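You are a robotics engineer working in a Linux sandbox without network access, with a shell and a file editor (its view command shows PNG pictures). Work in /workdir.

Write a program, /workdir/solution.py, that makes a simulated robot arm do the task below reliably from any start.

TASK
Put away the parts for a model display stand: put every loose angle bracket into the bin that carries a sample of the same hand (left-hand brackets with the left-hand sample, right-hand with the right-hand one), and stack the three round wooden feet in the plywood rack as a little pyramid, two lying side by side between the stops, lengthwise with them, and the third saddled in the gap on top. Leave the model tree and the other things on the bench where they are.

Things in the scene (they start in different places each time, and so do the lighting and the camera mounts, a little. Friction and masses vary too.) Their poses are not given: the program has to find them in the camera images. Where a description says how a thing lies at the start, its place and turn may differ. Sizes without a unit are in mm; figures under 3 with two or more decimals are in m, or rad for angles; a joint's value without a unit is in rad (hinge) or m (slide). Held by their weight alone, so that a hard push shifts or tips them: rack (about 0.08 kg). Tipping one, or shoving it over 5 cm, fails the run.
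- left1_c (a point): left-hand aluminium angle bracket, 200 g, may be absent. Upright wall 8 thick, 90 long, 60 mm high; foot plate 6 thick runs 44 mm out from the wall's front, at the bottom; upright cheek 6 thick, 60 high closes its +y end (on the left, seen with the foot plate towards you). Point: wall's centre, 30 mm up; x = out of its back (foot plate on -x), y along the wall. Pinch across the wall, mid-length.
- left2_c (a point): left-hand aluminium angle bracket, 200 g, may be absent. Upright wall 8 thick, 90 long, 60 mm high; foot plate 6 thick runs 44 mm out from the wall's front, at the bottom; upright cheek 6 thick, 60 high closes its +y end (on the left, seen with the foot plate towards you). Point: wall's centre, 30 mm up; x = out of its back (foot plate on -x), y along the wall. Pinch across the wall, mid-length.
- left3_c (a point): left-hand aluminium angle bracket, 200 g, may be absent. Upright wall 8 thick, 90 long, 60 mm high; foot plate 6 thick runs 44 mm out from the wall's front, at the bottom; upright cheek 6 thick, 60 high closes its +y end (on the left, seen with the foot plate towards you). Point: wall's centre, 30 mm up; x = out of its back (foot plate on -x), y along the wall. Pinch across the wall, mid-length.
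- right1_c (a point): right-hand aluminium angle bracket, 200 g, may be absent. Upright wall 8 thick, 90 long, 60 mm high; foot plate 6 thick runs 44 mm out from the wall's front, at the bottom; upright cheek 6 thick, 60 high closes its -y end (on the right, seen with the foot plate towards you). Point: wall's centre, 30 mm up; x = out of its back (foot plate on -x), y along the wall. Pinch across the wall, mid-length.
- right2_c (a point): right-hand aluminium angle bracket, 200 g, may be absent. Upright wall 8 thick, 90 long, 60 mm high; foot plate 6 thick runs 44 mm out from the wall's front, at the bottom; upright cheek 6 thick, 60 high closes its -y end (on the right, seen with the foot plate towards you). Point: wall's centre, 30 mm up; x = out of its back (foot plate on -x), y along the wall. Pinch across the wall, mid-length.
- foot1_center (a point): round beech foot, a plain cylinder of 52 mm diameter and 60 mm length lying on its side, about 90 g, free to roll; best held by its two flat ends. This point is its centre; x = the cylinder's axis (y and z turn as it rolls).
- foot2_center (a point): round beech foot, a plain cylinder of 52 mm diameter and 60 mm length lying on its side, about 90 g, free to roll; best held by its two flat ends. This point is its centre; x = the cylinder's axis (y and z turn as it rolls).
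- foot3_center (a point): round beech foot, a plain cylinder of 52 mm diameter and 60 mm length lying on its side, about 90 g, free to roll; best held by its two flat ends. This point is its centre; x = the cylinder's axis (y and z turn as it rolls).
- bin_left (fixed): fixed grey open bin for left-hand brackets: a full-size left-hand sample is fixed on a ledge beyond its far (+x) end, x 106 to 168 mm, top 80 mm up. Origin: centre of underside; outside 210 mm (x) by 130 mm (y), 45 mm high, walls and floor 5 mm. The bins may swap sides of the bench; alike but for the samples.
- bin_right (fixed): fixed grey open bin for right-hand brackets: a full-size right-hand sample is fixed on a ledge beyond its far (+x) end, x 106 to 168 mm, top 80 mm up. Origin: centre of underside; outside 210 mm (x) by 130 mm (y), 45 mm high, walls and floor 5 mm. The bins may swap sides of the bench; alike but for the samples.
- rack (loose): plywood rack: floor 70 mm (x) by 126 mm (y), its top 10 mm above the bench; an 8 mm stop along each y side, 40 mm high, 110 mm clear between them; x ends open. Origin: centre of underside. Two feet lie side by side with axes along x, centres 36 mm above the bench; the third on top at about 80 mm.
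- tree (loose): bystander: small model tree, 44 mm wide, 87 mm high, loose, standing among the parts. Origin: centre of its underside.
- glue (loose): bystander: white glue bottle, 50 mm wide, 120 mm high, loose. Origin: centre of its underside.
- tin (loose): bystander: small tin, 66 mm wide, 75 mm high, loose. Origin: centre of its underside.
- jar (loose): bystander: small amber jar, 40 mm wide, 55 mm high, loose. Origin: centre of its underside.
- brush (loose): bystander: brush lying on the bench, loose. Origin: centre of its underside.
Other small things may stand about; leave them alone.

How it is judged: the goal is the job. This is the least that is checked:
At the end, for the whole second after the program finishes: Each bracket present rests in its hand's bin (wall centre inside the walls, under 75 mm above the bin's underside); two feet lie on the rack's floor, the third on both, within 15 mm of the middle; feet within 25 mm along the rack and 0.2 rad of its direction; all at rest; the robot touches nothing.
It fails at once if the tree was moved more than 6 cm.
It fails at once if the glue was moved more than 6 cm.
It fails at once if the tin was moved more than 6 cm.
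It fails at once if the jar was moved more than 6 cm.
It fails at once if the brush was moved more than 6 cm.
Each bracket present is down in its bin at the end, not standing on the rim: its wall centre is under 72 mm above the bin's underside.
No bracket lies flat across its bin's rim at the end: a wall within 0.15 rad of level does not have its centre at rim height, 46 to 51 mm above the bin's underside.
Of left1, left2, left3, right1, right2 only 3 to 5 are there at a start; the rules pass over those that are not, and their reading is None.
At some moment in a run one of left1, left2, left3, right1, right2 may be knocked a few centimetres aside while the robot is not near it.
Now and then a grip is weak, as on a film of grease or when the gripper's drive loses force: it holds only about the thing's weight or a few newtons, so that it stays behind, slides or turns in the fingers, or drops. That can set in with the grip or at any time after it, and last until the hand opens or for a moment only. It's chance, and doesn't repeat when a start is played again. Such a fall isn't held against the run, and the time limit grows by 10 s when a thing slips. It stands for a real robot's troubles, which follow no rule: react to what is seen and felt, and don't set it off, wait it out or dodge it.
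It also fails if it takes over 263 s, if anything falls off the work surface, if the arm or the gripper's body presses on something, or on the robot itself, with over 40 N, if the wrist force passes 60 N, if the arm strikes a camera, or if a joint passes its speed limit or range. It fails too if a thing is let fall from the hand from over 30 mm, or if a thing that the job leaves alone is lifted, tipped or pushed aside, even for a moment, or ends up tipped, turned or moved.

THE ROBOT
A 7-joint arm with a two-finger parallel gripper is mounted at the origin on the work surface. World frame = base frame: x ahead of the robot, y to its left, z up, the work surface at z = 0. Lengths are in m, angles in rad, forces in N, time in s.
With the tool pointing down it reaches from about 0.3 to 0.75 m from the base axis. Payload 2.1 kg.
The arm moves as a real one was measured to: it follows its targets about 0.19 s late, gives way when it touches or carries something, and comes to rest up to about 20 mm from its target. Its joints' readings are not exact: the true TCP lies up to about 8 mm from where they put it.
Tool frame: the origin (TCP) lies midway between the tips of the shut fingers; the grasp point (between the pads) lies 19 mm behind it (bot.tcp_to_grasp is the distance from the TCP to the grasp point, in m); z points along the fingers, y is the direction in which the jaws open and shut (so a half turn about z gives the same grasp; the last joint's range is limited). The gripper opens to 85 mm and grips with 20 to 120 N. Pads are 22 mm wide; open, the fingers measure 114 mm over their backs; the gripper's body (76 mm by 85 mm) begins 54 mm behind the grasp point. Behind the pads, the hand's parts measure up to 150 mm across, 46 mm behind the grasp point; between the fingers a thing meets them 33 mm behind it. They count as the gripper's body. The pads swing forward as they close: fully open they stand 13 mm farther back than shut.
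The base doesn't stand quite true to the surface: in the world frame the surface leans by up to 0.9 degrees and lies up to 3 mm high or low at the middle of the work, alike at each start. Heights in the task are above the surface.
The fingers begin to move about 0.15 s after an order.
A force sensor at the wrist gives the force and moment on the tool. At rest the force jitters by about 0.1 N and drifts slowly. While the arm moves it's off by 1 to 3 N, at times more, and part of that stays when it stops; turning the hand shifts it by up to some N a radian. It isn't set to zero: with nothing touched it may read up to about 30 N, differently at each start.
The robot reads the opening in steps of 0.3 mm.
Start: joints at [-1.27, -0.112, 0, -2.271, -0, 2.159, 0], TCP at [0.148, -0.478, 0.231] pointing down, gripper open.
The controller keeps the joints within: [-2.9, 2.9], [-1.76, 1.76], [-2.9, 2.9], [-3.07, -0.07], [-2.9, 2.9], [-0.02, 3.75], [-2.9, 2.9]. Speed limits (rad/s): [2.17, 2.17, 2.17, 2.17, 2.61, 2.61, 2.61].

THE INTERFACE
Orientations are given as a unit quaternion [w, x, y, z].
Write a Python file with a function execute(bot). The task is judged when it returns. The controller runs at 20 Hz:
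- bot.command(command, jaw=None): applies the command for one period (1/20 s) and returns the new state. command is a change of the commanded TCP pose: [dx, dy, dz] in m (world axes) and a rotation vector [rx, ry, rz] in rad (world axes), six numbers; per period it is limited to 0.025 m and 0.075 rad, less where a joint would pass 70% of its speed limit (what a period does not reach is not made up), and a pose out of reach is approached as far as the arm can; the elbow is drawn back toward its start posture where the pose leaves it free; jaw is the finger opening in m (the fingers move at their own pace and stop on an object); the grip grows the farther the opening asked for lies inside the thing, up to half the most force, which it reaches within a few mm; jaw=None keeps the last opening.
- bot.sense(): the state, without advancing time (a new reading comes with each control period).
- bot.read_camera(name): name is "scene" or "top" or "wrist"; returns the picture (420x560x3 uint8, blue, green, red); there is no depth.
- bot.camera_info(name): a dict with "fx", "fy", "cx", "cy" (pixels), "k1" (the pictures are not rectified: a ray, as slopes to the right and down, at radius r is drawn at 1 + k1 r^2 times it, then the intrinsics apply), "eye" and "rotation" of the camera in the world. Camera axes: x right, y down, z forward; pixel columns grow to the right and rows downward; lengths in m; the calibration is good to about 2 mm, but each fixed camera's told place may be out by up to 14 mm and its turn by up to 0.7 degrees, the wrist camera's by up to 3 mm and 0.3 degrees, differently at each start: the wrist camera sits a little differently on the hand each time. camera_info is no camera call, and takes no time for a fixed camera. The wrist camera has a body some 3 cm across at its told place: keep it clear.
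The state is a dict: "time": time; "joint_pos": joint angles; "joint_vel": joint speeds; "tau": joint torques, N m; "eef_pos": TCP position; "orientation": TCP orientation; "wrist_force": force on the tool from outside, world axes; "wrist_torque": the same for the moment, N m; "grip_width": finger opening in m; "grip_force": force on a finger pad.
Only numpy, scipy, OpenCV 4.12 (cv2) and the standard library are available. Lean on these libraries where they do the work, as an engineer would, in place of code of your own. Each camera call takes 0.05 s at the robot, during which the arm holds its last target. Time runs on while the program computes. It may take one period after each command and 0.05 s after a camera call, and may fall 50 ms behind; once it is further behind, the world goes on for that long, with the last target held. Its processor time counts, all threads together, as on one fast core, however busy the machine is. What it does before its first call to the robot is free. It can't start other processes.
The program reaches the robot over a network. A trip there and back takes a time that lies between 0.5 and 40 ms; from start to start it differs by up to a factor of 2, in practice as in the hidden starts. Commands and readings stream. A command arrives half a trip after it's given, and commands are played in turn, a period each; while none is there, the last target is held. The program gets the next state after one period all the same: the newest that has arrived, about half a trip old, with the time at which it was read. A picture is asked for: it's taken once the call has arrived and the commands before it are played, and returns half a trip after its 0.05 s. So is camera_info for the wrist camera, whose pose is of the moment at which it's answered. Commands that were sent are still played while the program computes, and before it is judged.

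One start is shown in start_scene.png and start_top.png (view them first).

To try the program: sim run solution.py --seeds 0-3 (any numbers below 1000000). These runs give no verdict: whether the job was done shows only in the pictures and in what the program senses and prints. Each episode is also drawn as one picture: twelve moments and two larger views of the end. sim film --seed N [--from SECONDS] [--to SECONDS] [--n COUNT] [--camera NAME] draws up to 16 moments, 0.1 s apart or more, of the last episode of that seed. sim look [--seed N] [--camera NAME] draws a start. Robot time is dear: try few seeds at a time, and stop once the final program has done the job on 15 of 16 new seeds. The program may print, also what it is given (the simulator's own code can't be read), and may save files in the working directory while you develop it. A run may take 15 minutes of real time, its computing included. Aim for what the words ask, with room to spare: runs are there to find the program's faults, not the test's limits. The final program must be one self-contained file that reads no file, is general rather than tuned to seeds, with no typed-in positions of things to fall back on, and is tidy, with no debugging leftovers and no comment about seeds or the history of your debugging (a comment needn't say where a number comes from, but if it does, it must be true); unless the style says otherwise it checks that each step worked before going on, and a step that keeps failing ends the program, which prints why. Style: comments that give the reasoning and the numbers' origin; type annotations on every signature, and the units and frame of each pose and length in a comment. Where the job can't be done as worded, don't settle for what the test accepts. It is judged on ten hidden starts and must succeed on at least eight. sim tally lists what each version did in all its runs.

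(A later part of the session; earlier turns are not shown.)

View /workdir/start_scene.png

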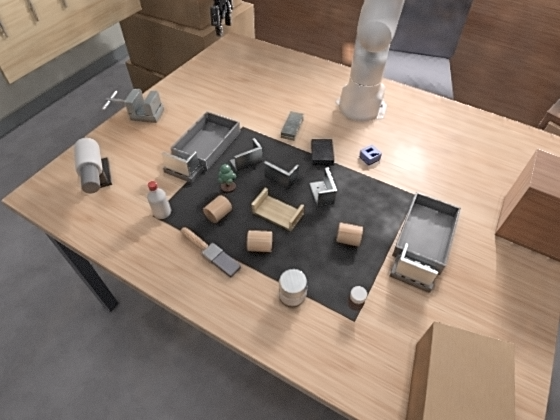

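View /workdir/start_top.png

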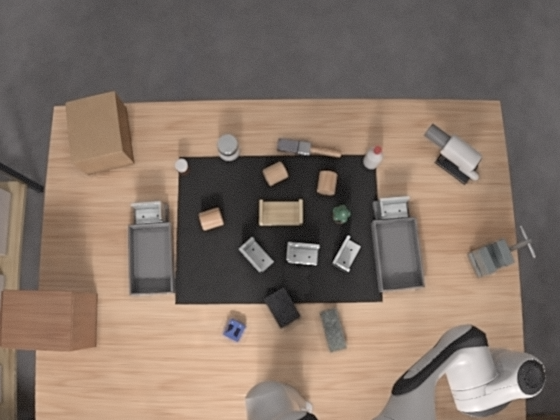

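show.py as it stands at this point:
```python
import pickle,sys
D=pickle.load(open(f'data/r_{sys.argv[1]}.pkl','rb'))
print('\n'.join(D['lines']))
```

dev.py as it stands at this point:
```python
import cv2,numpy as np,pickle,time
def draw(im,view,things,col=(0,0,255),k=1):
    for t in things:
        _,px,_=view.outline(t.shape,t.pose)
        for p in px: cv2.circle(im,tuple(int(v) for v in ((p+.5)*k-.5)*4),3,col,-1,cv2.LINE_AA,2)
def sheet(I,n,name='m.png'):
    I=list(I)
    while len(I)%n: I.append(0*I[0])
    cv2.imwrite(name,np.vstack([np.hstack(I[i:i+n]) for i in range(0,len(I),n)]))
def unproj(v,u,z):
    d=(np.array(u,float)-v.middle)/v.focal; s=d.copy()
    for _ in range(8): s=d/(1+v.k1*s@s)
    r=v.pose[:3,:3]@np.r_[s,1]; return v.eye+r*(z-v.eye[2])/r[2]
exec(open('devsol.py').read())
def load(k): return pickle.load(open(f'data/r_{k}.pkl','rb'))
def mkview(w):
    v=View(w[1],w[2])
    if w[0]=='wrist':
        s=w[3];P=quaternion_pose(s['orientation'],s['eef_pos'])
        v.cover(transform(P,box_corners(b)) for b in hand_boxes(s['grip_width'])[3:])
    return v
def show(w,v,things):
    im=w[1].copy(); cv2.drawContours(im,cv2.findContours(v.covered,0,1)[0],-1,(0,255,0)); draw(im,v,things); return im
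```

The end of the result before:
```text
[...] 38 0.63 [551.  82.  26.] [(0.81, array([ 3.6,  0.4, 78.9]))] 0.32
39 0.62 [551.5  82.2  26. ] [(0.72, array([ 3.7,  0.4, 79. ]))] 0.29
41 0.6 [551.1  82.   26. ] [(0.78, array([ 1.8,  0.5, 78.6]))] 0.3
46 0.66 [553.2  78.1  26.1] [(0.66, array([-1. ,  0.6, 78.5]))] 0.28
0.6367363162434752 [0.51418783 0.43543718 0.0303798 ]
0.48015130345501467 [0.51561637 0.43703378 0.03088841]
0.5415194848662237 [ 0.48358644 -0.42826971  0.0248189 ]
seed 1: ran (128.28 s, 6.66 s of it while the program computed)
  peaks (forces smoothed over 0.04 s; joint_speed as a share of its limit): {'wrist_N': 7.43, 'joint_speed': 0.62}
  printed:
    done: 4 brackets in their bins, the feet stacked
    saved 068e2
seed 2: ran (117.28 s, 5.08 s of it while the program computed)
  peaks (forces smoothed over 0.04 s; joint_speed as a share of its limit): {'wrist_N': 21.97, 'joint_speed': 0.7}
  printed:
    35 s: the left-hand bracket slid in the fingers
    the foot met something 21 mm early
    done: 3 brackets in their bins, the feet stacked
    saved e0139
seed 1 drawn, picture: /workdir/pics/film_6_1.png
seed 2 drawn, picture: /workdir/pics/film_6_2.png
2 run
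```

```bash
cd /workdir; python show.py 068e2; echo; python show.py e0139
```

View /workdir/pics/film_6_2.png

```text
2.3 v1 bin [0.473 -0.449 0.026] 0.846 0.686 [0.014 -0.037 0.000] 0.726 0.515
4.7 v2 identify [0.345 -0.303 0.001] left-hand bracket [0.346 -0.302 0.031] [0.874 0.744]
4.7 v2 identify [0.420 -0.173 0.001] right-hand bracket [0.422 -0.170 0.034] [0.693 0.859]
6.3 v3 identify [0.516 -0.256 0.003] right-hand bracket [0.523 -0.254 0.034] [0.639 0.806]
6.3 v3 identify [0.556 -0.106 0.005] rack [0.562 -0.102 0.022] [0.835]
8.0 v4 identify [0.673 -0.071 0.003] foot [0.683 -0.065 0.033] [0.989]
8.0 v4 identify [0.548 0.027 0.005] foot [0.556 0.034 0.031] [0.989]
8.0 v4 identify [0.644 0.084 0.006] left-hand bracket [0.655 0.086 0.036] [0.851 0.668]
9.8 v5 identify [0.639 0.264 0.007] foot [0.650 0.276 0.031] [0.890]
12.3 v6 identify [0.241 -0.172 0.001] left-hand bracket [0.216 -0.176 0.026] [0.427 0.411]
15.0 v7 bin [0.403 0.445 0.031] 0.784 0.717 [0.024 -0.022 0.000] 0.524 0.646
17.9 v8   refresh foot 0.897 [1.9 4.3 -2.4]
17.9 v8 twin 0.689
17.9 v8 aim_at left-hand bracket 0.886 [0.656 0.091 0.035] [1.1 5.2 -0.6]
20.6 v8 at grasp [2.8 1.1 1.1 3.9 2.0 -2.5] 0.008 0.030 [-0.001 -0.003 0.000]
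21.0 v8 closed 0.007 62.100
21.8 v9 in hand 0.569 [-2.3 3.5 -0.6] [0.002 0.003 -0.004] 61.280
21.8 v9 carry [0.433 0.031] 0.115 0.058 [0.431 -0.446 0.037] 1.678
26.1 v10 in hand 0.573 [0.8 -0.1 2.3] [-0.005 -0.003 -0.002] 61.256
26.1 v10   refresh bin 0.575 [2.2 9.6 -1.5]
29.2 v10 lowered [-0.9 1.1 3.6] True 61.974
31.4 v11   refresh bin 0.744 [0.2 -1.3 -0.2]
31.4 v11 released 0.714 [-1.3 -1.6 0.6] [-0.062 -0.001 0.036]
34.0 v12 twin 0.639
34.0 v12 aim_at left-hand bracket 0.793 [0.344 -0.298 0.033] [-1.4 3.6 1.3]
36.7 v12 at grasp [-1.0 1.8 1.8 0.3 -4.7 -3.1] 0.008 0.030 [0.001 -0.001 0.000]
37.1 v12 closed 0.007 59.400
37.9 v13 in hand 0.583 [-0.8 2.0 -0.4] [-0.013 -0.009 -0.005] 59.065
37.9 v13 carry [0.461 -0.402] 0.118 0.063 [0.498 -0.428 0.034] 1.679
41.1 v14 in hand 0.579 [0.3 0.3 -2.5] [-0.021 0.003 -0.002] 59.058
41.1 v14   refresh bin 0.693 [0.809 0.252 0.945]
44.1 v14 lowered [-0.0 0.3 2.8] True 59.928
46.3 v15   refresh bin 0.754 [-0.170 -0.844 -0.826]
46.3 v15   refresh left-hand bracket 0.683 [-0.130 -0.298 -0.154]
46.3 v15 released 0.804 [-0.2 -1.8 0.7] [0.004 -0.002 0.036]
48.3 v16   refresh right-hand bracket 0.715 [1.3 7.2 -1.5]
48.3 v16 twin 0.476
48.3 v16 aim_at right-hand bracket 0.657 [0.490 -0.200 0.031] [-33.0 54.1 -3.1]
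49.6 v17   refresh rack 0.590 [-1.0 5.1 2.1]
49.6 v17   refresh right-hand bracket 0.788 [0.6 1.3 0.1]
49.6 v17 twin 0.546
49.6 v17 aim_at right-hand bracket 0.790 [0.491 -0.200 0.033] [0.5 0.4 2.3]
52.2 v17 at grasp [-0.7 -0.2 1.8 -1.6 -3.1 -2.6] 0.008 0.030 [-0.002 -0.000 0.000]
52.6 v17 closed 0.007 59.545
53.3 v18 in hand 0.603 [1.1 2.6 0.5] [0.005 -0.004 -0.006] 59.755
53.3 v18 carry [0.367 -0.077] 0.114 0.059 [0.360 0.438 0.042] 1.548
57.5 v19 in hand 0.700 [0.2 -0.0 1.2] [-0.005 -0.007 -0.001] 59.573
57.5 v19   refresh bin 0.586 [-3.0 6.7 0.6]
60.6 v19 lowered [0.201 0.291 -0.429] True 60.093
62.8 v20   refresh bin 0.669 [1.2 -0.5 0.3]
62.8 v20 released 0.836 [2.2 0.9 -2.0] [-0.060 0.001 0.033]
66.2 v21   refresh rack 0.800 [-2.7 1.2 -0.6]
66.2 v21 twin 0.611
66.2 v21 aim_at right-hand bracket 0.808 [0.421 -0.161 0.034] [-3.2 0.4 0.7]
68.9 v21 at grasp [1.7 -0.7 2.5 -0.9 1.1 -0.5] 0.008 0.030 [-0.004 0.004 0.000]
69.3 v21 closed 0.007 60.091
70.1 v22 in hand 0.600 [-4.9 2.6 2.1] [-0.018 0.003 -0.001] 59.692
70.1 v22 carry [0.384 0.291] 0.125 0.069 [0.431 0.440 0.045] -1.585
74.0 v23 in hand 0.500 [0.227 0.402 0.518] [0.019 -0.004 0.002] 59.613
74.0 v23   refresh bin 0.599 [-6.3 -2.7 -2.2]
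77.0 v23 lowered [-1.5 -1.5 0.8] True 60.616
79.2 v24   refresh bin 0.750 [0.641 -0.702 0.153]
79.2 v24   refresh right-hand bracket 0.682 [-0.1 -0.4 2.0]
79.2 v24 released 0.723 [1.3 -0.6 0.1] [0.007 -0.001 0.035]
81.2 v25 aim_at foot 0.942 [0.644 0.281 0.032] [-6.7 4.9 1.7]
84.2 v25 at grasp [-0.3 -0.3 1.1 -10.8 -3.1 2.4] 0.060 0.082 [0.293 0.063 0.000]
84.7 v25 closed 0.059 64.941
85.4 v26 in hand 0.694 [0.4 2.7 5.1] [-0.001 0.000 -0.002] 65.246
85.4 v26 carry [0.578 -0.017] 0.154 0.117 [0.557 -0.118 0.075] -1.646
88.9 v27 in hand 0.692 [0.267 0.237 0.417] [-0.004 0.000 0.004] 64.969
88.9 v27   refresh rack 0.797 [-0.2 1.4 0.7]
88.9 v27   refresh foot 0.922 [-9.8 0.5 -0.4]
92.4 v27 lowered [0.4 -0.1 -3.2] True 66.909
94.4 v28   refresh rack 0.839 [1.0 0.5 -0.3]
94.4 v28   refresh foot 0.979 [1.4 1.1 0.2]
94.4 v28 released 0.893 [1.2 -2.3 -0.3] [-0.001 -0.026 0.036]
97.7 v29   refresh rack 0.634 [7.9 -0.0 0.3]
97.7 v29   refresh foot 0.806 [-0.220 -0.165 -0.625]
97.7 v29 aim_at foot 0.989 [0.556 0.039 0.031] [-0.5 5.6 -0.6]
100.4 v29 at grasp [-0.7 0.2 1.4 1.6 -2.7 -0.4] 0.060 0.082 [-0.000 -0.000 0.000]
100.8 v29 closed 0.059 64.619
101.5 v30 in hand 0.775 [0.6 2.6 2.4] [-0.000 -0.000 -0.001] 64.651
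101.5 v30 carry [0.562 -0.017] 0.130 0.096 [0.569 -0.072 0.075] 1.500
104.1 v31 in hand 0.745 [0.277 0.051 0.244] [-0.003 0.000 0.001] 64.571
104.1 v31   refresh rack 0.755 [-2.0 2.0 0.2]
107.8 v31 lowered [-0.1 0.9 -2.7] True 65.212
109.8 v32   refresh rack 0.802 [-0.6 -2.2 -1.2]
109.8 v32   refresh foot 0.844 [0.325 0.508 0.784]
109.8 v32 released 0.859 [2.6 -0.5 -0.4] [-0.003 0.028 0.036]
112.8 v33   refresh rack 0.586 [-1.9 -4.0 0.6]
112.8 v33   refresh foot 0.645 [-1.2 -6.3 0.2]
112.8 v33 aim_at foot 0.980 [0.679 -0.062 0.030] [2.8 -3.7 -0.1]
115.7 v33 at grasp [3.0 -0.3 0.4 -0.1 3.1 -4.1] 0.060 0.082 [0.000 -0.000 0.000]
116.1 v33 closed 0.059 64.904
116.9 v34 in hand 0.815 [-4.4 2.8 5.4] [-0.005 -0.000 -0.009] 65.376
116.9 v34 carry [0.591 -0.106] 0.130 0.097 [0.561 -0.120 0.075] -1.644
119.7 v35 in hand 0.688 [0.083 0.066 -0.084] [0.003 -0.000 -0.001] 65.104
119.7 v35   refresh rack 0.452 [-4.3 3.9 -0.1]
119.7 v35   refresh foot 0.849 [0.4 -1.3 0.3]
122.6 v35 lowered [2.8 0.9 -1.9] True 65.770
124.4 v36   refresh rack 0.597 [0.864 0.104 0.120]
124.4 v36 released 0.833 [2.5 -0.7 -0.5] [-0.003 0.001 0.078]
## done: 4 brackets in their bins, the feet stacked

2.3 v1 bin [0.447 -0.400 0.024] 0.630 0.653 [-0.012 -0.010 0.000] 0.615 0.734
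4.4 v2 identify [0.481 -0.255 0.000] left-hand bracket [0.487 -0.255 0.034] [0.885 0.661]
4.4 v2 identify [0.433 -0.129 0.003] left-hand bracket [0.441 -0.130 0.037] [0.905 0.674]
4.4 v2 identify [0.547 -0.061 0.006] rack [0.554 -0.063 0.022] [0.822]
6.2 v3 identify [0.660 -0.164 0.001] foot [0.668 -0.162 0.029] [0.940]
6.2 v3 identify [0.696 0.026 0.004] foot [0.703 0.026 0.027] [0.895]
7.8 v4 identify [0.554 0.072 0.004] foot [0.563 0.076 0.033] [0.987]
7.8 v4 identify [0.644 0.199 0.005] left-hand bracket [0.651 0.201 0.036] [0.942 0.540]
9.7 v5 bin [0.374 0.356 0.030] 0.653 0.679 [0.001 -0.002 0.000] 0.671 0.526
12.0 v6 twin 0.648
12.0 v6 aim_at left-hand bracket 0.941 [0.649 0.206 0.036] [-2.2 5.2 -0.7]
14.7 v6 at grasp [2.0 1.7 1.1 2.9 2.4 -7.1] 0.008 0.030 [-0.001 -0.004 0.000]
15.1 v6 closed 0.007 62.015
15.9 v7 in hand 0.659 [-2.1 0.3 2.9] [0.003 0.001 -0.009] 60.671
15.9 v7 carry [0.435 0.204] 0.174 0.117 [0.331 0.368 0.044] -1.670
19.9 v8 in hand 0.671 [0.672 0.461 0.799] [-0.002 -0.007 0.008] 60.599
19.9 v8   refresh bin 0.562 [-5.7 -4.5 0.7]
23.1 v8 lowered [-0.404 -0.520 -0.190] True 62.508
25.3 v9   refresh bin 0.674 [-0.696 0.124 -0.777]
25.3 v9 released 0.854 [4.0 -0.3 0.6] [-0.062 0.000 0.036]
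28.2 v10   refresh rack 0.699 [-1.7 5.8 2.4]
28.2 v10   refresh left-hand bracket 0.718 [0.5 5.4 -1.1]
28.2 v10 twin 0.650
28.2 v10 aim_at left-hand bracket 0.848 [0.441 -0.125 0.034] [-0.5 5.1 -2.8]
30.9 v10 at grasp [1.6 -0.8 3.2 -2.8 1.2 1.4] 0.008 0.030 [0.000 -0.001 0.000]
31.3 v10 closed 0.007 59.544
32.1 v11 in hand 0.692 [-6.3 0.2 16.4] [-0.007 -0.015 0.001] 7.625
33.6 v11 lowered [-4.0 2.1 -7.2] False 7.824
## 35 s: the left-hand bracket slid in the fingers
35.8 v12   refresh rack 0.731 [0.495 -0.157 -0.595]
35.8 v12   refresh left-hand bracket 0.719 [-0.007 -0.745 -0.262]
35.8 v12 twin 0.660
35.8 v12 aim_at left-hand bracket 0.827 [0.440 -0.125 0.034] [-1.3 -0.4 -0.1]
38.6 v12 at grasp [1.2 0.2 3.7 3.3 -4.8 1.2] 0.008 0.030 [0.000 -0.001 0.000]
39.0 v12 closed 0.007 59.713
39.8 v13 in hand 0.648 [-0.5 0.3 -1.3] [-0.014 -0.002 0.003] 59.646
39.8 v13 carry [0.353 0.225] 0.120 0.064 [0.387 0.357 0.037] 1.479
43.4 v14 in hand 0.576 [0.4 0.6 3.7] [0.019 0.002 0.001] 65.347
43.4 v14   refresh bin 0.704 [0.2 3.2 -0.3]
46.4 v14 lowered [-0.1 -0.7 3.9] True 66.054
48.6 v15   refresh bin 0.771 [0.518 -0.271 0.346]
48.6 v15   refresh left-hand bracket 0.762 [0.450 -0.270 -0.147]
48.6 v15 released 0.790 [2.5 -0.3 -0.1] [0.000 -0.000 0.035]
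51.6 v16 twin 0.613
51.6 v16 aim_at left-hand bracket 0.884 [0.486 -0.250 0.033] [-1.8 0.2 0.4]
54.3 v16 at grasp [1.1 -1.0 1.6 -1.5 3.8 -0.1] 0.008 0.030 [-0.005 -0.002 0.000]
54.7 v16 closed 0.007 60.179
55.4 v17 in hand 0.707 [-0.0 0.3 1.9] [0.005 -0.013 0.000] 59.841
55.4 v17 carry [0.351 0.203] 0.141 0.086 [0.446 0.355 0.043] -1.665
59.9 v18 in hand 0.636 [0.391 0.526 0.956] [-0.002 -0.004 0.007] 59.748
59.9 v18   refresh bin 0.536 [-0.3 -4.3 0.0]
63.2 v18 lowered [-0.696 -0.506 -0.647] True 61.030
65.5 v19   refresh bin 0.564 [0.369 -0.449 -0.869]
65.5 v19   refresh left-hand bracket 0.484 [-11.7 9.4 1.4]
65.5 v19 released 0.935 [8.6 0.2 0.5] [0.065 0.001 0.035]
67.5 v20   refresh rack 0.776 [2.4 0.8 0.5]
67.5 v20   refresh foot 0.841 [-2.1 4.0 2.4]
67.5 v20 aim_at foot 0.982 [0.558 0.076 0.030] [-4.1 0.8 -2.4]
70.4 v20 at grasp [1.7 -0.4 1.4 -4.0 3.0 1.4] 0.060 0.082 [-0.000 -0.000 0.000]
70.8 v20 closed 0.059 64.639
71.6 v21 in hand 0.861 [0.3 0.3 3.6] [0.005 0.000 -0.000] 64.828
71.6 v21 carry [0.557 0.038] 0.130 0.097 [0.554 -0.079 0.075] -1.601
73.9 v22 in hand 0.824 [0.429 0.164 0.859] [-0.004 0.000 0.003] 64.730
73.9 v22   refresh rack 0.784 [-2.3 -1.8 -0.0]
77.5 v22 lowered [1.3 -1.1 -3.3] True 64.765
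79.5 v23   refresh rack 0.823 [0.787 0.116 -0.539]
79.5 v23   refresh foot 0.846 [-1.6 -0.6 -0.3]
79.5 v23 released 0.875 [2.4 0.2 -0.1] [0.002 0.028 0.036]
81.3 v24   refresh rack 0.654 [1.6 -0.3 -0.5]
81.3 v24 aim_at foot 0.986 [0.700 0.028 0.029] [0.884 -0.786 0.095]
84.2 v24 at grasp [2.8 0.3 -0.3 0.9 4.1 0.3] 0.060 0.082 [-0.000 -0.000 0.000]
84.6 v24 closed 0.059 64.706
85.4 v25 in hand 0.854 [-1.6 0.3 3.4] [0.009 0.000 -0.000] 64.944
85.4 v25 carry [0.591 -0.053] 0.153 0.121 [0.554 -0.080 0.075] -1.607
88.1 v26 in hand 0.833 [0.295 0.094 0.393] [0.000 -0.000 0.004] 64.847
88.1 v26   refresh rack 0.406 [-2.1 7.9 0.7]
88.1 v26   refresh foot 0.894 [0.2 -11.5 -0.5]
90.5 v26 lowered [-3.5 -1.0 20.9] True 64.904
## the foot met something 21 mm early
90.9 v26 carry [0.553 -0.048] 0.130 0.064 [0.552 -0.073 0.075] -1.598
92.6 v27 in hand 0.811 [-0.003 0.048 -0.099] [-0.001 -0.000 0.003] 65.083
92.6 v27   refresh rack 0.640 [-0.4 -6.1 -0.2]
92.6 v27   refresh foot 0.611 [-1.3 4.5 0.1]
96.0 v27 lowered [1.1 0.1 -2.8] True 65.088
97.9 v28   refresh rack 0.688 [0.934 -0.164 0.171]
97.9 v28   refresh foot 0.891 [0.8 6.6 0.7]
97.9 v28 released 0.893 [2.0 -0.2 0.3] [0.002 0.028 0.036]
100.9 v29   refresh rack 0.744 [1.8 -1.1 -0.2]
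100.9 v29 aim_at foot 0.968 [0.666 -0.159 0.029] [-2.2 2.6 -0.9]
103.8 v29 at grasp [2.2 -0.6 0.1 0.2 3.9 0.3] 0.060 0.082 [-0.000 -0.000 0.000]
104.2 v29 closed 0.059 64.931
105.0 v30 in hand 0.857 [-2.2 0.1 3.7] [0.003 0.000 0.001] 65.264
105.0 v30 carry [0.583 -0.067] 0.130 0.098 [0.556 -0.036 0.075] 1.539
107.9 v31 in hand 0.821 [0.505 0.169 0.410] [-0.005 -0.000 0.008] 65.132
107.9 v31   refresh rack 0.662 [-2.1 4.6 0.0]
110.8 v31 lowered [3.1 2.3 -2.4] True 65.698
112.6 v32   refresh rack 0.669 [0.085 -0.846 -0.570]
112.6 v32 released 0.786 [3.1 0.5 0.0] [0.003 0.001 0.079]
## done: 3 brackets in their bins, the feet stacked
```

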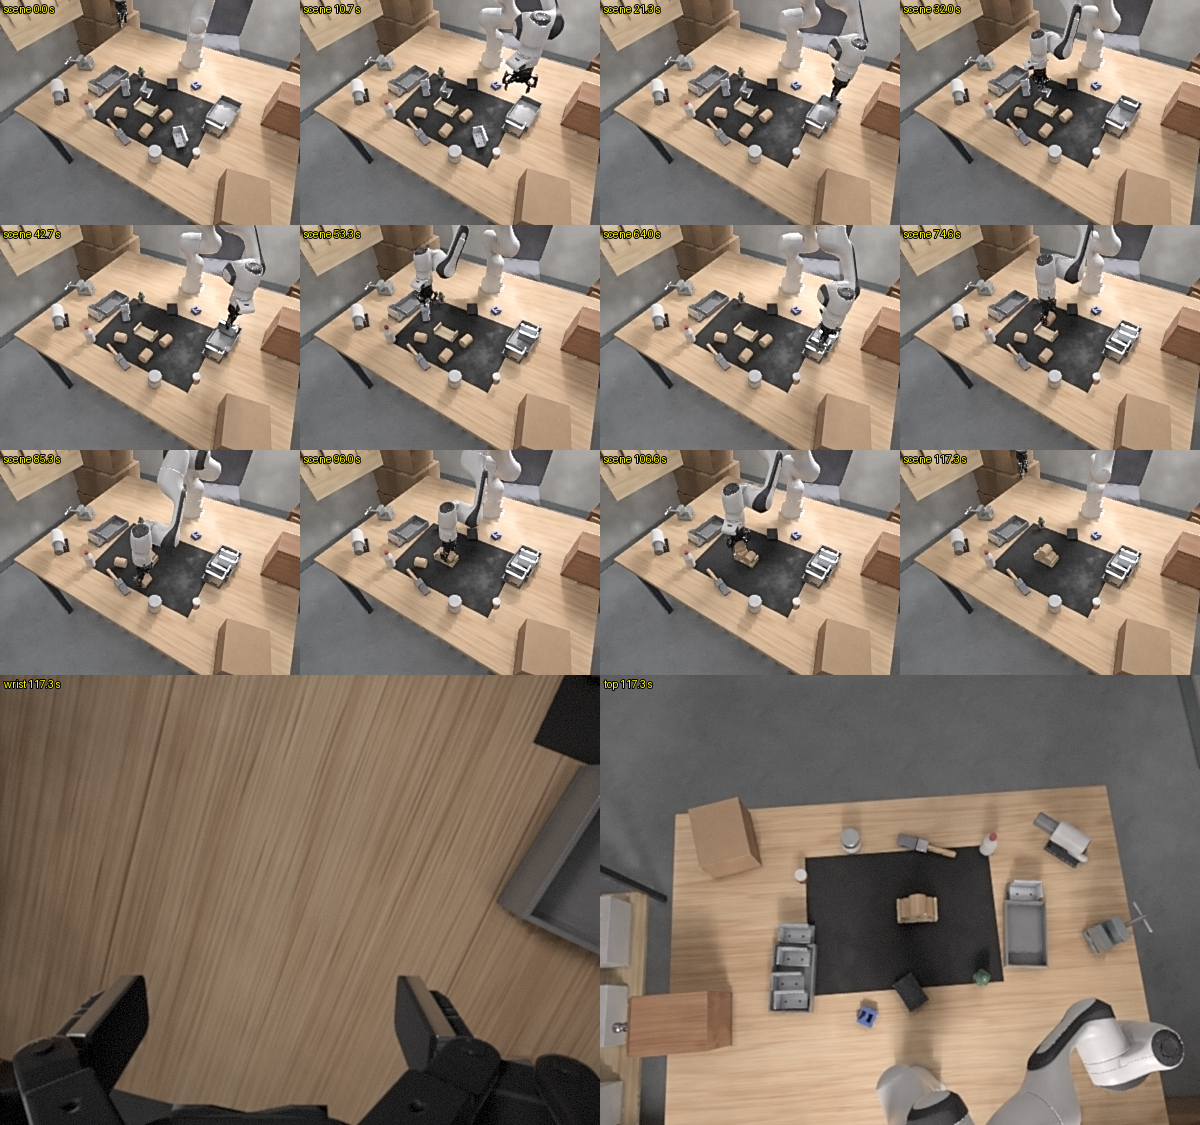

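```bash
cd /workdir; cat > vf.py <<'E'
# redo recorded follow() fits with the current code and draw them
from dev import *
import sys
SH={s.name:s for s in(LEFT,RIGHT,FOOT,RACK,BIN)}
def th(d): return Thing(SH[d[0]],d[1],d[2])
def redo(D,fit):
    i,pose,cov,a,b,on,rad=fit; w=D['views'][i]; v=View(w[1],w[2]); v.pose=pose; v.covered=np.unpackbits(cov).reshape(420,560)
    v=v.without([th(o).rim for o in on]); st=th(a); st.pose=shifted(st.pose,UP*(th(b).centre[2]-st.centre[2]))
    return v,track(v,st,rad),th(b)
if __name__=='__main__':
  out=[]
  for arg in sys.argv[1:]:
    k,idx=arg.split(':'); D=load(k)
    for i in map(int,idx.split(',')):
        T=[];v0=None
        for f in D['fits']:
            if f[0]==i:
                v,n,o=redo(D,f); T.append(n); v0=v0 or v
                print(k,i,n.shape.name,round(o.score,2),'->',round(n.score,2),np.round((n.centre-o.centre)*1e3,1))
        out.append(show(D['views'][i],v0,T) if T else D['views'][i][1])
  sheet(out,3)
E
python vf.py e0139:26,27,31,18,19,15 068e2:35,33,31
cat > tr.py <<'E'
from dev import *
import sys
D=load(sys.argv[1]); a,b=map(float,sys.argv[2:4]); np.set_printoptions(suppress=True,linewidth=200)
for c,j,s in D['log']:
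    if a<=s['time']<=b: print(round(s['time'],2),(s['eef_pos']*1e3).round(1),(c[:3]*1e3).round(1),s['wrist_force'].round(1),round(s['grip_width']*1e3,1),round(s['grip_force'],1))
for c,j,s in D['log']:
    r=np.abs(s['joint_vel'])/[2.17, 2.17, 2.17, 2.17, 2.61, 2.61, 2.61]
    if r.max()>.66: print(round(s['time'],2),r.round(2),c.round(3),s['eef_pos'].round(2))
E
python tr.py e0139 62.4 64.8
```

View /workdir/m.png

```text
e0139 26 rack 0.41 -> 0.41 [ 0.  -0.   0.2]
e0139 26 foot 0.89 -> 0.9 [-0.  -0.  -0.3]
e0139 27 rack 0.64 -> 0.64 [ 0. -0.  0.]
e0139 27 foot 0.61 -> 0.61 [ 0.1 -0.1 -0.5]
e0139 31 rack 0.66 -> 0.66 [0.  0.  0.1]
e0139 18 bin 0.54 -> 0.57 [ 0.1 -0.  -1. ]
e0139 19 bin 0.56 -> 0.59 [ 0.  -0.2 -0.7]
e0139 19 left-hand bracket 0.48 -> 0.49 [-0.1 -0.  -0.2]
e0139 19 left-hand bracket 0.93 -> 0.94 [-0.  -0.1 -0.3]
e0139 15 bin 0.77 -> 0.77 [-0.   0.  -0.2]
e0139 15 left-hand bracket 0.76 -> 0.76 [-0.1  0.1 -0.4]
e0139 15 left-hand bracket 0.79 -> 0.79 [ 0.   0.1 -0.4]
068e2 35 rack 0.45 -> 0.45 [-0.   0.  -0.1]
068e2 35 foot 0.85 -> 0.84 [ 0.  -0.   0.1]
068e2 33 rack 0.59 -> 0.58 [-0. -0. -0.]
068e2 33 foot 0.64 -> 0.65 [0.  0.1 0.3]
068e2 33 foot 0.98 -> 0.98 [ 0.  -0.  -0.2]
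068e2 31 rack 0.76 -> 0.76 [0.  0.  0.4]
62.42 [443.8 349.1  59. ] [ 0.3  0.3 -1.1] [ -0.6  -3.5 -13.4] 7.2 59.8
62.48 [443.7 349.1  57. ] [ 0.3  0.3 -1.1] [ -0.4  -3.3 -13.8] 7.2 59.8
62.52 [443.6 349.   55.3] [ 0.4  0.3 -1.1] [ -0.7  -2.9 -13.3] 7.2 59.8
62.58 [443.6 349.   53.9] [ 0.4  0.3 -1.1] [ -1.   -3.1 -12.8] 7.2 59.8
62.62 [443.6 349.   52.8] [ 0.4  0.3 -1.1] [ -0.8  -3.5 -13.4] 7.2 59.8
62.67 [443.6 349.   51.8] [ 0.4  0.3 -1.1] [ -0.9  -3.3 -13.3] 7.2 59.8
62.73 [443.7 349.   50.9] [ 0.4  0.3 -1.1] [ -0.5  -3.1 -13.4] 7.2 59.8
62.77 [443.8 349.1  50. ] [ 0.4  0.3 -1.1] [ -0.5  -3.2 -13.2] 7.2 59.8
62.83 [443.9 349.2  49.2] [ 0.4  0.3 -1.1] [ -0.4  -3.2 -13.5] 7.2 59.8
62.88 [444.  349.3  48.3] [ 0.3  0.3 -1.1] [ -0.1  -2.9 -13.3] 7.2 59.8
62.92 [444.2 349.5  47.4] [ 0.3  0.2 -1.1] [ -0.2  -2.7 -13.2] 7.2 59.8
62.98 [444.5 349.7  46.5] [ 0.3  0.2 -1.1] [ -0.8  -2.5 -13.1] 7.2 59.8
63.02 [444.8 349.9  45.5] [ 0.3  0.2 -1.1] [ -0.3  -2.7 -13.3] 7.2 59.8
63.08 [445.1 350.2  44.4] [ 0.2  0.2 -1.1] [ -0.5  -2.9 -12.8] 7.2 59.8
63.12 [445.4 350.4  43.3] [ 0.2  0.1 -1.1] [ -0.4  -3.5 -12.4] 7.2 59.8
63.17 [445.9 350.8  42.7] [ 0.2  0.1 -1.1] [-1.8 -3.8 -7.3] 7.2 61.0
63.23 [446.7 351.3  43. ] [0. 0. 8.] [ -0.7  -3.3 -12.4] 7.2 59.8
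63.27 [447.1 351.6  42.7] [0. 0. 0.] [-2.2 -4.  -7.8] 7.2 60.7
63.33 [447.6 352.1  43.2] [0. 0. 0.] [ -0.5  -3.3 -13.6] 7.2 59.8
63.38 [447.9 352.5  43.5] [0. 0. 0.] [-12.   -3.9 -10.6] 11.7 6.4
63.42 [444.7 353.2  43.4] [0. 0. 0.] [-6.  -7.4 -9.9] 16.7 1.7
63.48 [444.7 354.4  44.1] [0. 0. 0.] [ -1.   -3.2 -10.8] 17.2 0.3
63.52 [445.1 354.9  44.5] [0. 0. 0.] [ -2.9  -4.  -11.1] 17.2 1.2
63.58 [445.1 354.9  44.5] [ 0.2 -0.4  0.7] [ -3.4  -4.  -11. ] 17.2 1.4
63.62 [445.1 354.9  44.4] [ 0.2 -0.4  1.3] [ -3.3  -3.9 -10.6] 17.2 1.4
63.67 [445.1 354.9  44.4] [ 0.2 -0.4  2. ] [ -3.4  -3.7 -10.5] 17.2 1.5
63.73 [445.1 354.9  44.4] [ 0.2 -0.4  2.7] [ -3.5  -3.6 -10.1] 17.2 1.6
63.77 [445.1 354.9  44.5] [ 0.2 -0.4  3.3] [ -4.2  -3.7 -10.5] 17.2 1.8
63.83 [445.2 354.9  44.6] [ 0.2 -0.4  4. ] [ -4.2  -3.9 -11.6] 17.2 1.6
63.88 [445.3 354.9  44.7] [ 0.2 -0.4  4. ] [ -4.3  -3.7 -12.5] 17.2 1.5
63.92 [445.5 355.1  45.3] [ 0.2 -0.4  4. ] [ -3.9  -3.2 -12.8] 17.2 1.4
63.98 [446.1 355.3  46.5] [ 0.2 -0.4  4. ] [ -4.5  -3.  -12.6] 17.2 1.4
64.03 [448.  355.8  49.1] [ 0.1 -0.4  4. ] [  0.3  -3.7 -12.3] 17.2 0.0
64.08 [451.3 356.3  53.3] [-0.1 -0.4  4. ] [ -1.   -3.6 -11.7] 17.2 0.5
64.12 [454.2 356.2  58. ] [-0.5 -0.5  5.1] [ -0.4  -3.4 -10.7] 17.2 0.2
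64.17 [456.3 355.8  63. ] [-0.9 -0.5  6.5] [ -1.   -2.5 -11.5] 17.2 0.2
64.22 [457.6 355.2  68.1] [-1.2 -0.4  7.9] [ -1.6  -3.  -11.9] 17.2 0.1
64.28 [458.1 354.6  73.5] [-1.3 -0.4  9.3] [  0.4  -2.7 -11.6] 17.2 0.0
64.33 [458.  354.1  79.3] [-1.4 -0.3 10.7] [  0.1  -3.  -12.6] 17.2 0.0
64.38 [457.6 353.7  86. ] [-1.4 -0.2 10.6] [ -0.6  -3.7 -11.8] 17.2 0.0
64.42 [456.8 353.4  93.7] [-1.3 -0.2  8.8] [ -1.4  -3.  -10.8] 17.2 0.0
64.47 [455.8 353.3 102.6] [-1.2 -0.2  6.7] [ -0.9  -3.2 -11.2] 17.2 0.0
64.53 [454.9 353.4 112.4] [-1.1 -0.1  4.7] [ -1.2  -3.1 -11. ] 17.2 0.0
64.58 [453.8 353.5 122.5] [-1.  -0.1  2.6] [ -1.2  -2.4 -10.4] 17.2 0.0
64.62 [452.6 353.7 132.1] [-0.9 -0.2  0.5] [-0.5 -2.9 -9.6] 17.2 0.0
64.67 [451.4 353.7 140.5] [0. 0. 0.] [ -0.1  -2.7 -10. ] 17.2 0.0
64.72 [450.3 353.8 147.1] [0. 0. 0.] [ -0.5  -2.3 -10.1] 17.2 0.0
64.78 [449.5 353.9 151.9] [0. 0. 0.] [-0.2 -2.8 -9. ] 17.2 0.0
26.04 [0.12 0.17 0.21 0.18 0.01 0.   0.67] [ 0.004 -0.017  0.     0.001 -0.     0.06 ] [0.35 0.3  0.15]
26.09 [0.14 0.18 0.23 0.19 0.04 0.   0.69] [ 0.004 -0.017  0.     0.001 -0.     0.06 ] [0.35 0.28 0.15]
26.14 [0.15 0.19 0.24 0.19 0.06 0.   0.7 ] [ 0.004 -0.017  0.     0.001 -0.     0.06 ] [0.36 0.26 0.15]
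26.19 [0.15 0.19 0.25 0.18 0.08 0.   0.7 ] [ 0.004 -0.017  0.     0.001 -0.     0.06 ] [0.36 0.24 0.15]
26.24 [0.15 0.19 0.25 0.17 0.09 0.   0.7 ] [ 0.004 -0.017  0.     0.    -0.     0.06 ] [0.37 0.23 0.15]
26.29 [0.15 0.18 0.25 0.16 0.1  0.   0.7 ] [ 0.004 -0.017  0.     0.    -0.     0.06 ] [0.37 0.21 0.15]
26.34 [0.15 0.17 0.25 0.14 0.11 0.   0.7 ] [ 0.004 -0.017  0.     0.    -0.     0.06 ] [0.38 0.19 0.15]
26.39 [0.14 0.15 0.27 0.12 0.12 0.   0.69] [ 0.004 -0.017  0.     0.    -0.     0.06 ] [0.38 0.17 0.15]
26.44 [0.12 0.13 0.28 0.1  0.12 0.   0.69] [ 0.004 -0.017  0.     0.    -0.     0.06 ] [0.39 0.15 0.15]
26.49 [0.11 0.11 0.29 0.08 0.13 0.   0.69] [ 0.004 -0.017  0.     0.    -0.     0.06 ] [0.39 0.13 0.15]
26.54 [0.1  0.09 0.3  0.06 0.13 0.   0.69] [ 0.004 -0.017  0.     0.    -0.     0.06 ] [0.39 0.12 0.15]
26.59 [0.1  0.08 0.31 0.03 0.12 0.   0.7 ] [ 0.004 -0.017  0.     0.    -0.     0.06 ] [0.4  0.1  0.15]
26.64 [0.09 0.06 0.31 0.01 0.11 0.   0.7 ] [ 0.004 -0.017  0.     0.    -0.     0.06 ] [0.4  0.08 0.15]
26.69 [0.08 0.04 0.32 0.   0.1  0.   0.7 ] [ 0.004 -0.017  0.     0.    -0.     0.06 ] [0.4  0.07 0.15]
26.74 [0.08 0.03 0.32 0.   0.1  0.   0.7 ] [ 0.004 -0.017  0.     0.    -0.     0.06 ] [0.4  0.05 0.15]
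26.79 [0.07 0.02 0.32 0.01 0.08 0.   0.7 ] [ 0.004 -0.017  0.     0.    -0.     0.06 ] [0.41 0.03 0.15]
26.84 [0.05 0.   0.32 0.04 0.07 0.   0.7 ] [ 0.004 -0.017  0.     0.    -0.     0.06 ] [0.41 0.02 0.15]
26.89 [0.04 0.   0.33 0.06 0.05 0.   0.7 ] [ 0.004 -0.017  0.     0.    -0.     0.06 ] [0.41 0.   0.15]
26.94 [0.02 0.   0.33 0.07 0.04 0.   0.7 ] [ 0.004 -0.017  0.     0.    -0.     0.06 ] [ 0.41 -0.01  0.15]
26.99 [0.01 0.02 0.33 0.09 0.02 0.   0.7 ] [ 0.004 -0.016  0.     0.    -0.     0.055] [ 0.42 -0.03  0.15]
27.04 [0.   0.04 0.32 0.11 0.   0.   0.7 ] [ 0.003 -0.014  0.     0.    -0.     0.049] [ 0.42 -0.04  0.15]
27.09 [0.   0.06 0.31 0.13 0.   0.   0.69] [ 0.003 -0.012  0.     0.    -0.     0.042] [ 0.42 -0.06  0.16]
27.14 [0.01 0.09 0.28 0.14 0.   0.   0.66] [ 0.002 -0.01   0.     0.    -0.     0.035] [ 0.42 -0.07  0.16]
```

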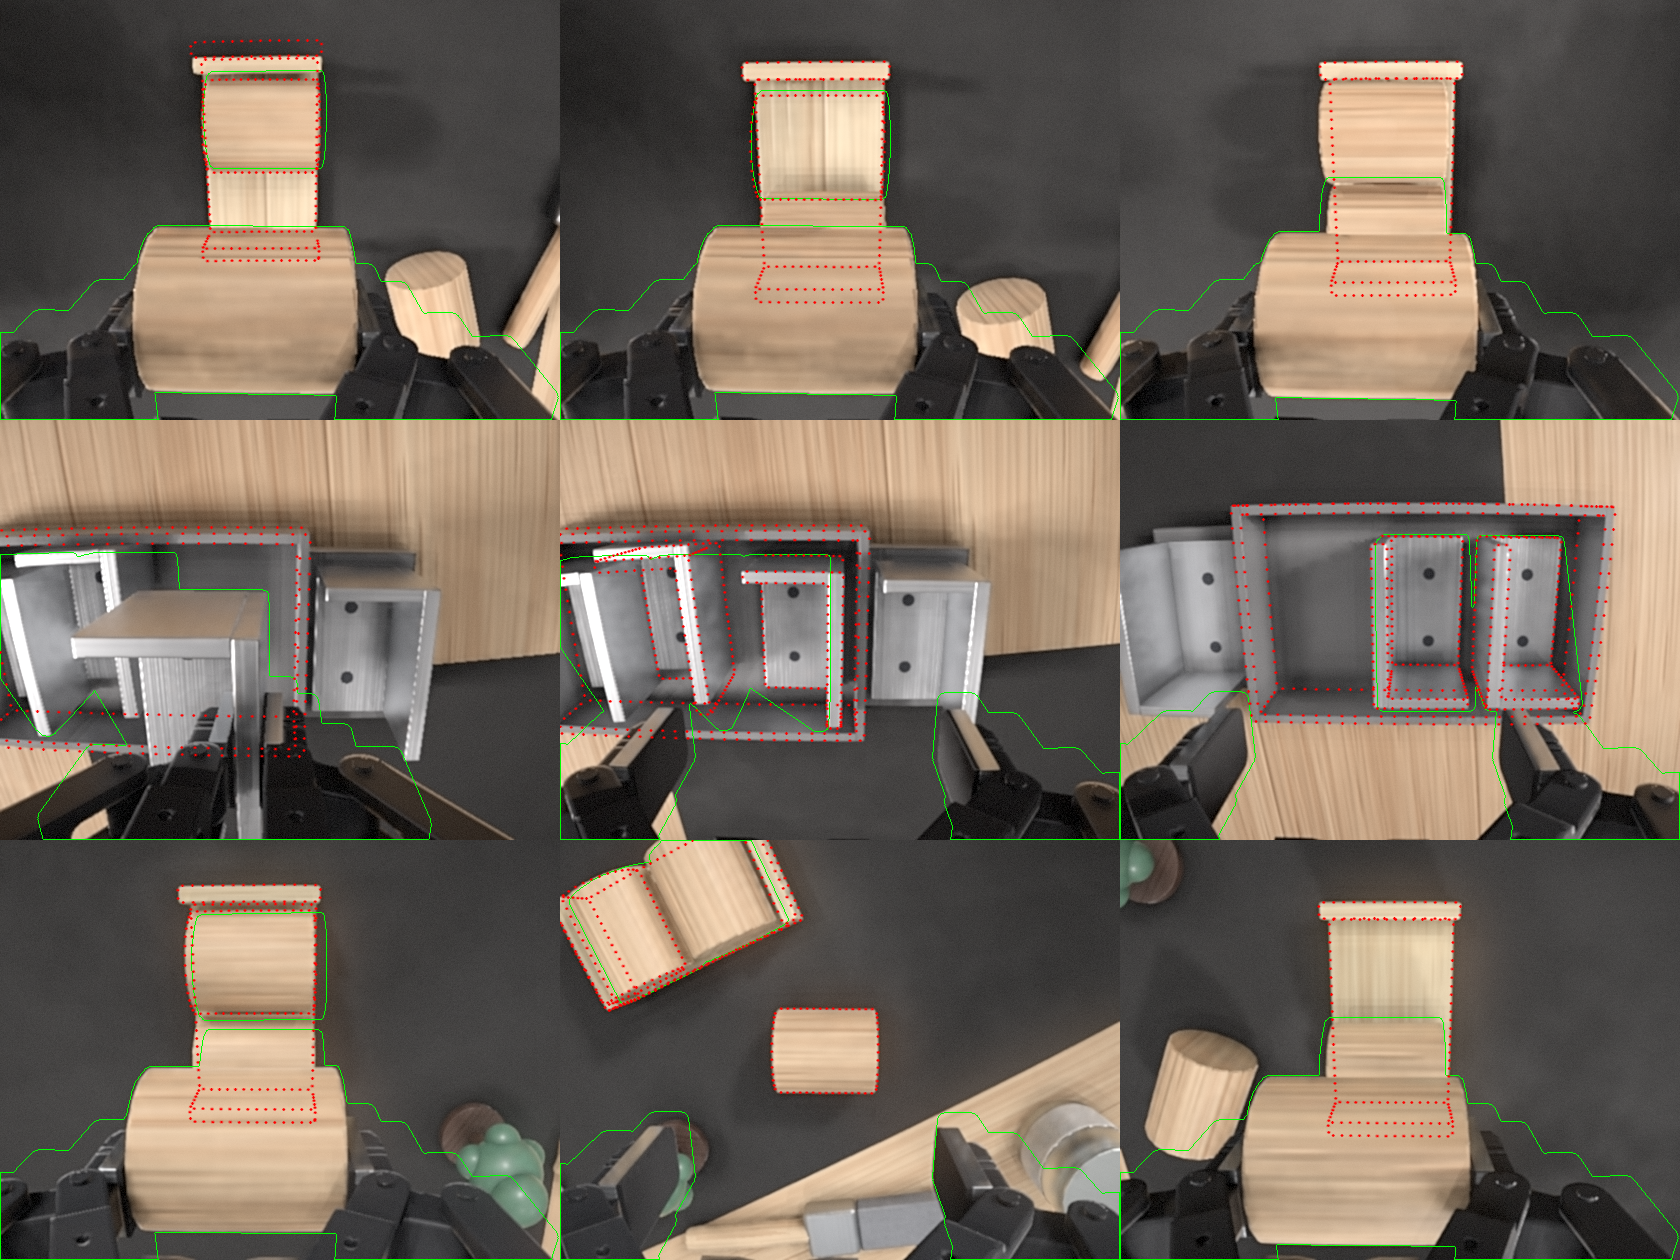

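```bash
cd /workdir; cat > fr.py <<'E'
from dev import *
A=[0,0,0,.0825,-.0825,0,.088];Dd=[.333,0,.316,0,.384,0,0];AL=np.array([0,-1,1,1,-1,1,1])*np.pi/2
def jac(q,tcp):
    T=np.eye(4);J=[]
    for a,d,al,t in zip(A,Dd,AL,q):
        T=T@make_pose(turn([1,0,0],al),[a,0,0])@make_pose(turn(UP,t),[0,0,d]); J.append(np.r_[np.cross(T[:3,2],tcp-T[:3,3]),T[:3,2]])
    return np.array(J).T,T
np.set_printoptions(suppress=True,linewidth=200,precision=4)
if __name__=='__main__':
  for k in('068e2','aebd5','e0139'):
    D=load(k);L=D['log']
    s=L[0][2]; P=quaternion_pose(s['orientation'],s['eef_pos']); print((np.linalg.inv(jac(s['joint_pos'],P[:3,3])[1])@P)[:3,3])
    C=P.copy(); C[2,3]=.231; Cs=[]
    for c,j,s in L: C=make_pose(cv2.Rodrigues(c[3:])[0]@C[:3,:3],C[:3,3]+c[:3]); Cs.append(C)
    V=np.array([s['joint_vel'] for _,_,s in L]); X=[];Y=[]
    S=np.zeros(7)
    for i in range(8,min(len(L)-1,480 if k=='e0139' else 9999)):
        s=L[i][2];P=quaternion_pose(s['orientation'],s['eef_pos']);J,_=jac(s['joint_pos'],P[:3,3])
        S=np.where(np.abs(V[i])>.01,np.sign(V[i]),S)
        C=Cs[i]; e=np.r_[C[:3,3]-P[:3,3],rotation_vector(C[:3,:3]@P[:3,:3].T)]
        if np.abs(V[i]).max()<.5 and np.abs(V[i]).max()>.03:
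            w=np.array([1,1,1,.2,.2,.2])[:,None]
            X.append(w*np.c_[J*V[i],J*S,J*(V[i+1]-V[i-1])*10,J]);Y.append(w[:,0]*e)
    X=np.vstack(X);Y=np.concatenate(Y); b=np.linalg.lstsq(X,Y,rcond=None)[0]
    print(b.reshape(4,7),(Y-X@b).reshape(-1,6).std(0))
    X2=np.delete(X,range(7,14),1); print(' no friction',(Y-X2@np.linalg.lstsq(X2,Y,rcond=None)[0]).reshape(-1,6).std(0))
E
python fr.py
```

```text
[ 0.     -0.      0.2804]
[[ 0.1876  0.2129  0.1733  0.2304  0.2046  0.2733  0.2078]
 [-0.0001  0.002  -0.0008  0.001   0.0055  0.0047  0.0092]
 [ 0.0185  0.0237  0.0171  0.0219  0.0103  0.0174  0.0129]
 [-0.0052 -0.0167  0.0063 -0.0058 -0.0004 -0.0055  0.0052]] [0.0041 0.0031 0.0038 0.0024 0.0023 0.0021]
 no friction [0.0041 0.0032 0.004  0.0026 0.0024 0.0024]
[ 0.     -0.      0.2804]
[[ 0.1727  0.2122  0.167   0.2314  0.2289  0.2674  0.2167]
 [ 0.001   0.0017  0.      0.0005  0.0049  0.0043  0.0093]
 [ 0.0183  0.0233  0.0194  0.0209  0.0115  0.0165  0.0125]
 [ 0.0058 -0.0169 -0.0051 -0.0067  0.0022 -0.005   0.0023]] [0.0043 0.0028 0.0038 0.0019 0.0023 0.0019]
 no friction [0.0043 0.0029 0.0039 0.0021 0.0024 0.0025]
[ 0.     -0.      0.2804]
[[ 0.1518  0.2227  0.1688  0.2395  0.2598  0.265   0.2069]
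 [ 0.0023  0.002   0.0014  0.0007  0.0058  0.0093  0.0066]
 [ 0.0185  0.0248  0.017   0.0229  0.0159  0.0197  0.0139]
 [ 0.0154 -0.0175 -0.0136 -0.006   0.0047 -0.0055  0.0065]] [0.004  0.0033 0.0039 0.0021 0.0024 0.0021]
 no friction [0.0041 0.0037 0.0039 0.0022 0.0027 0.0023]
```

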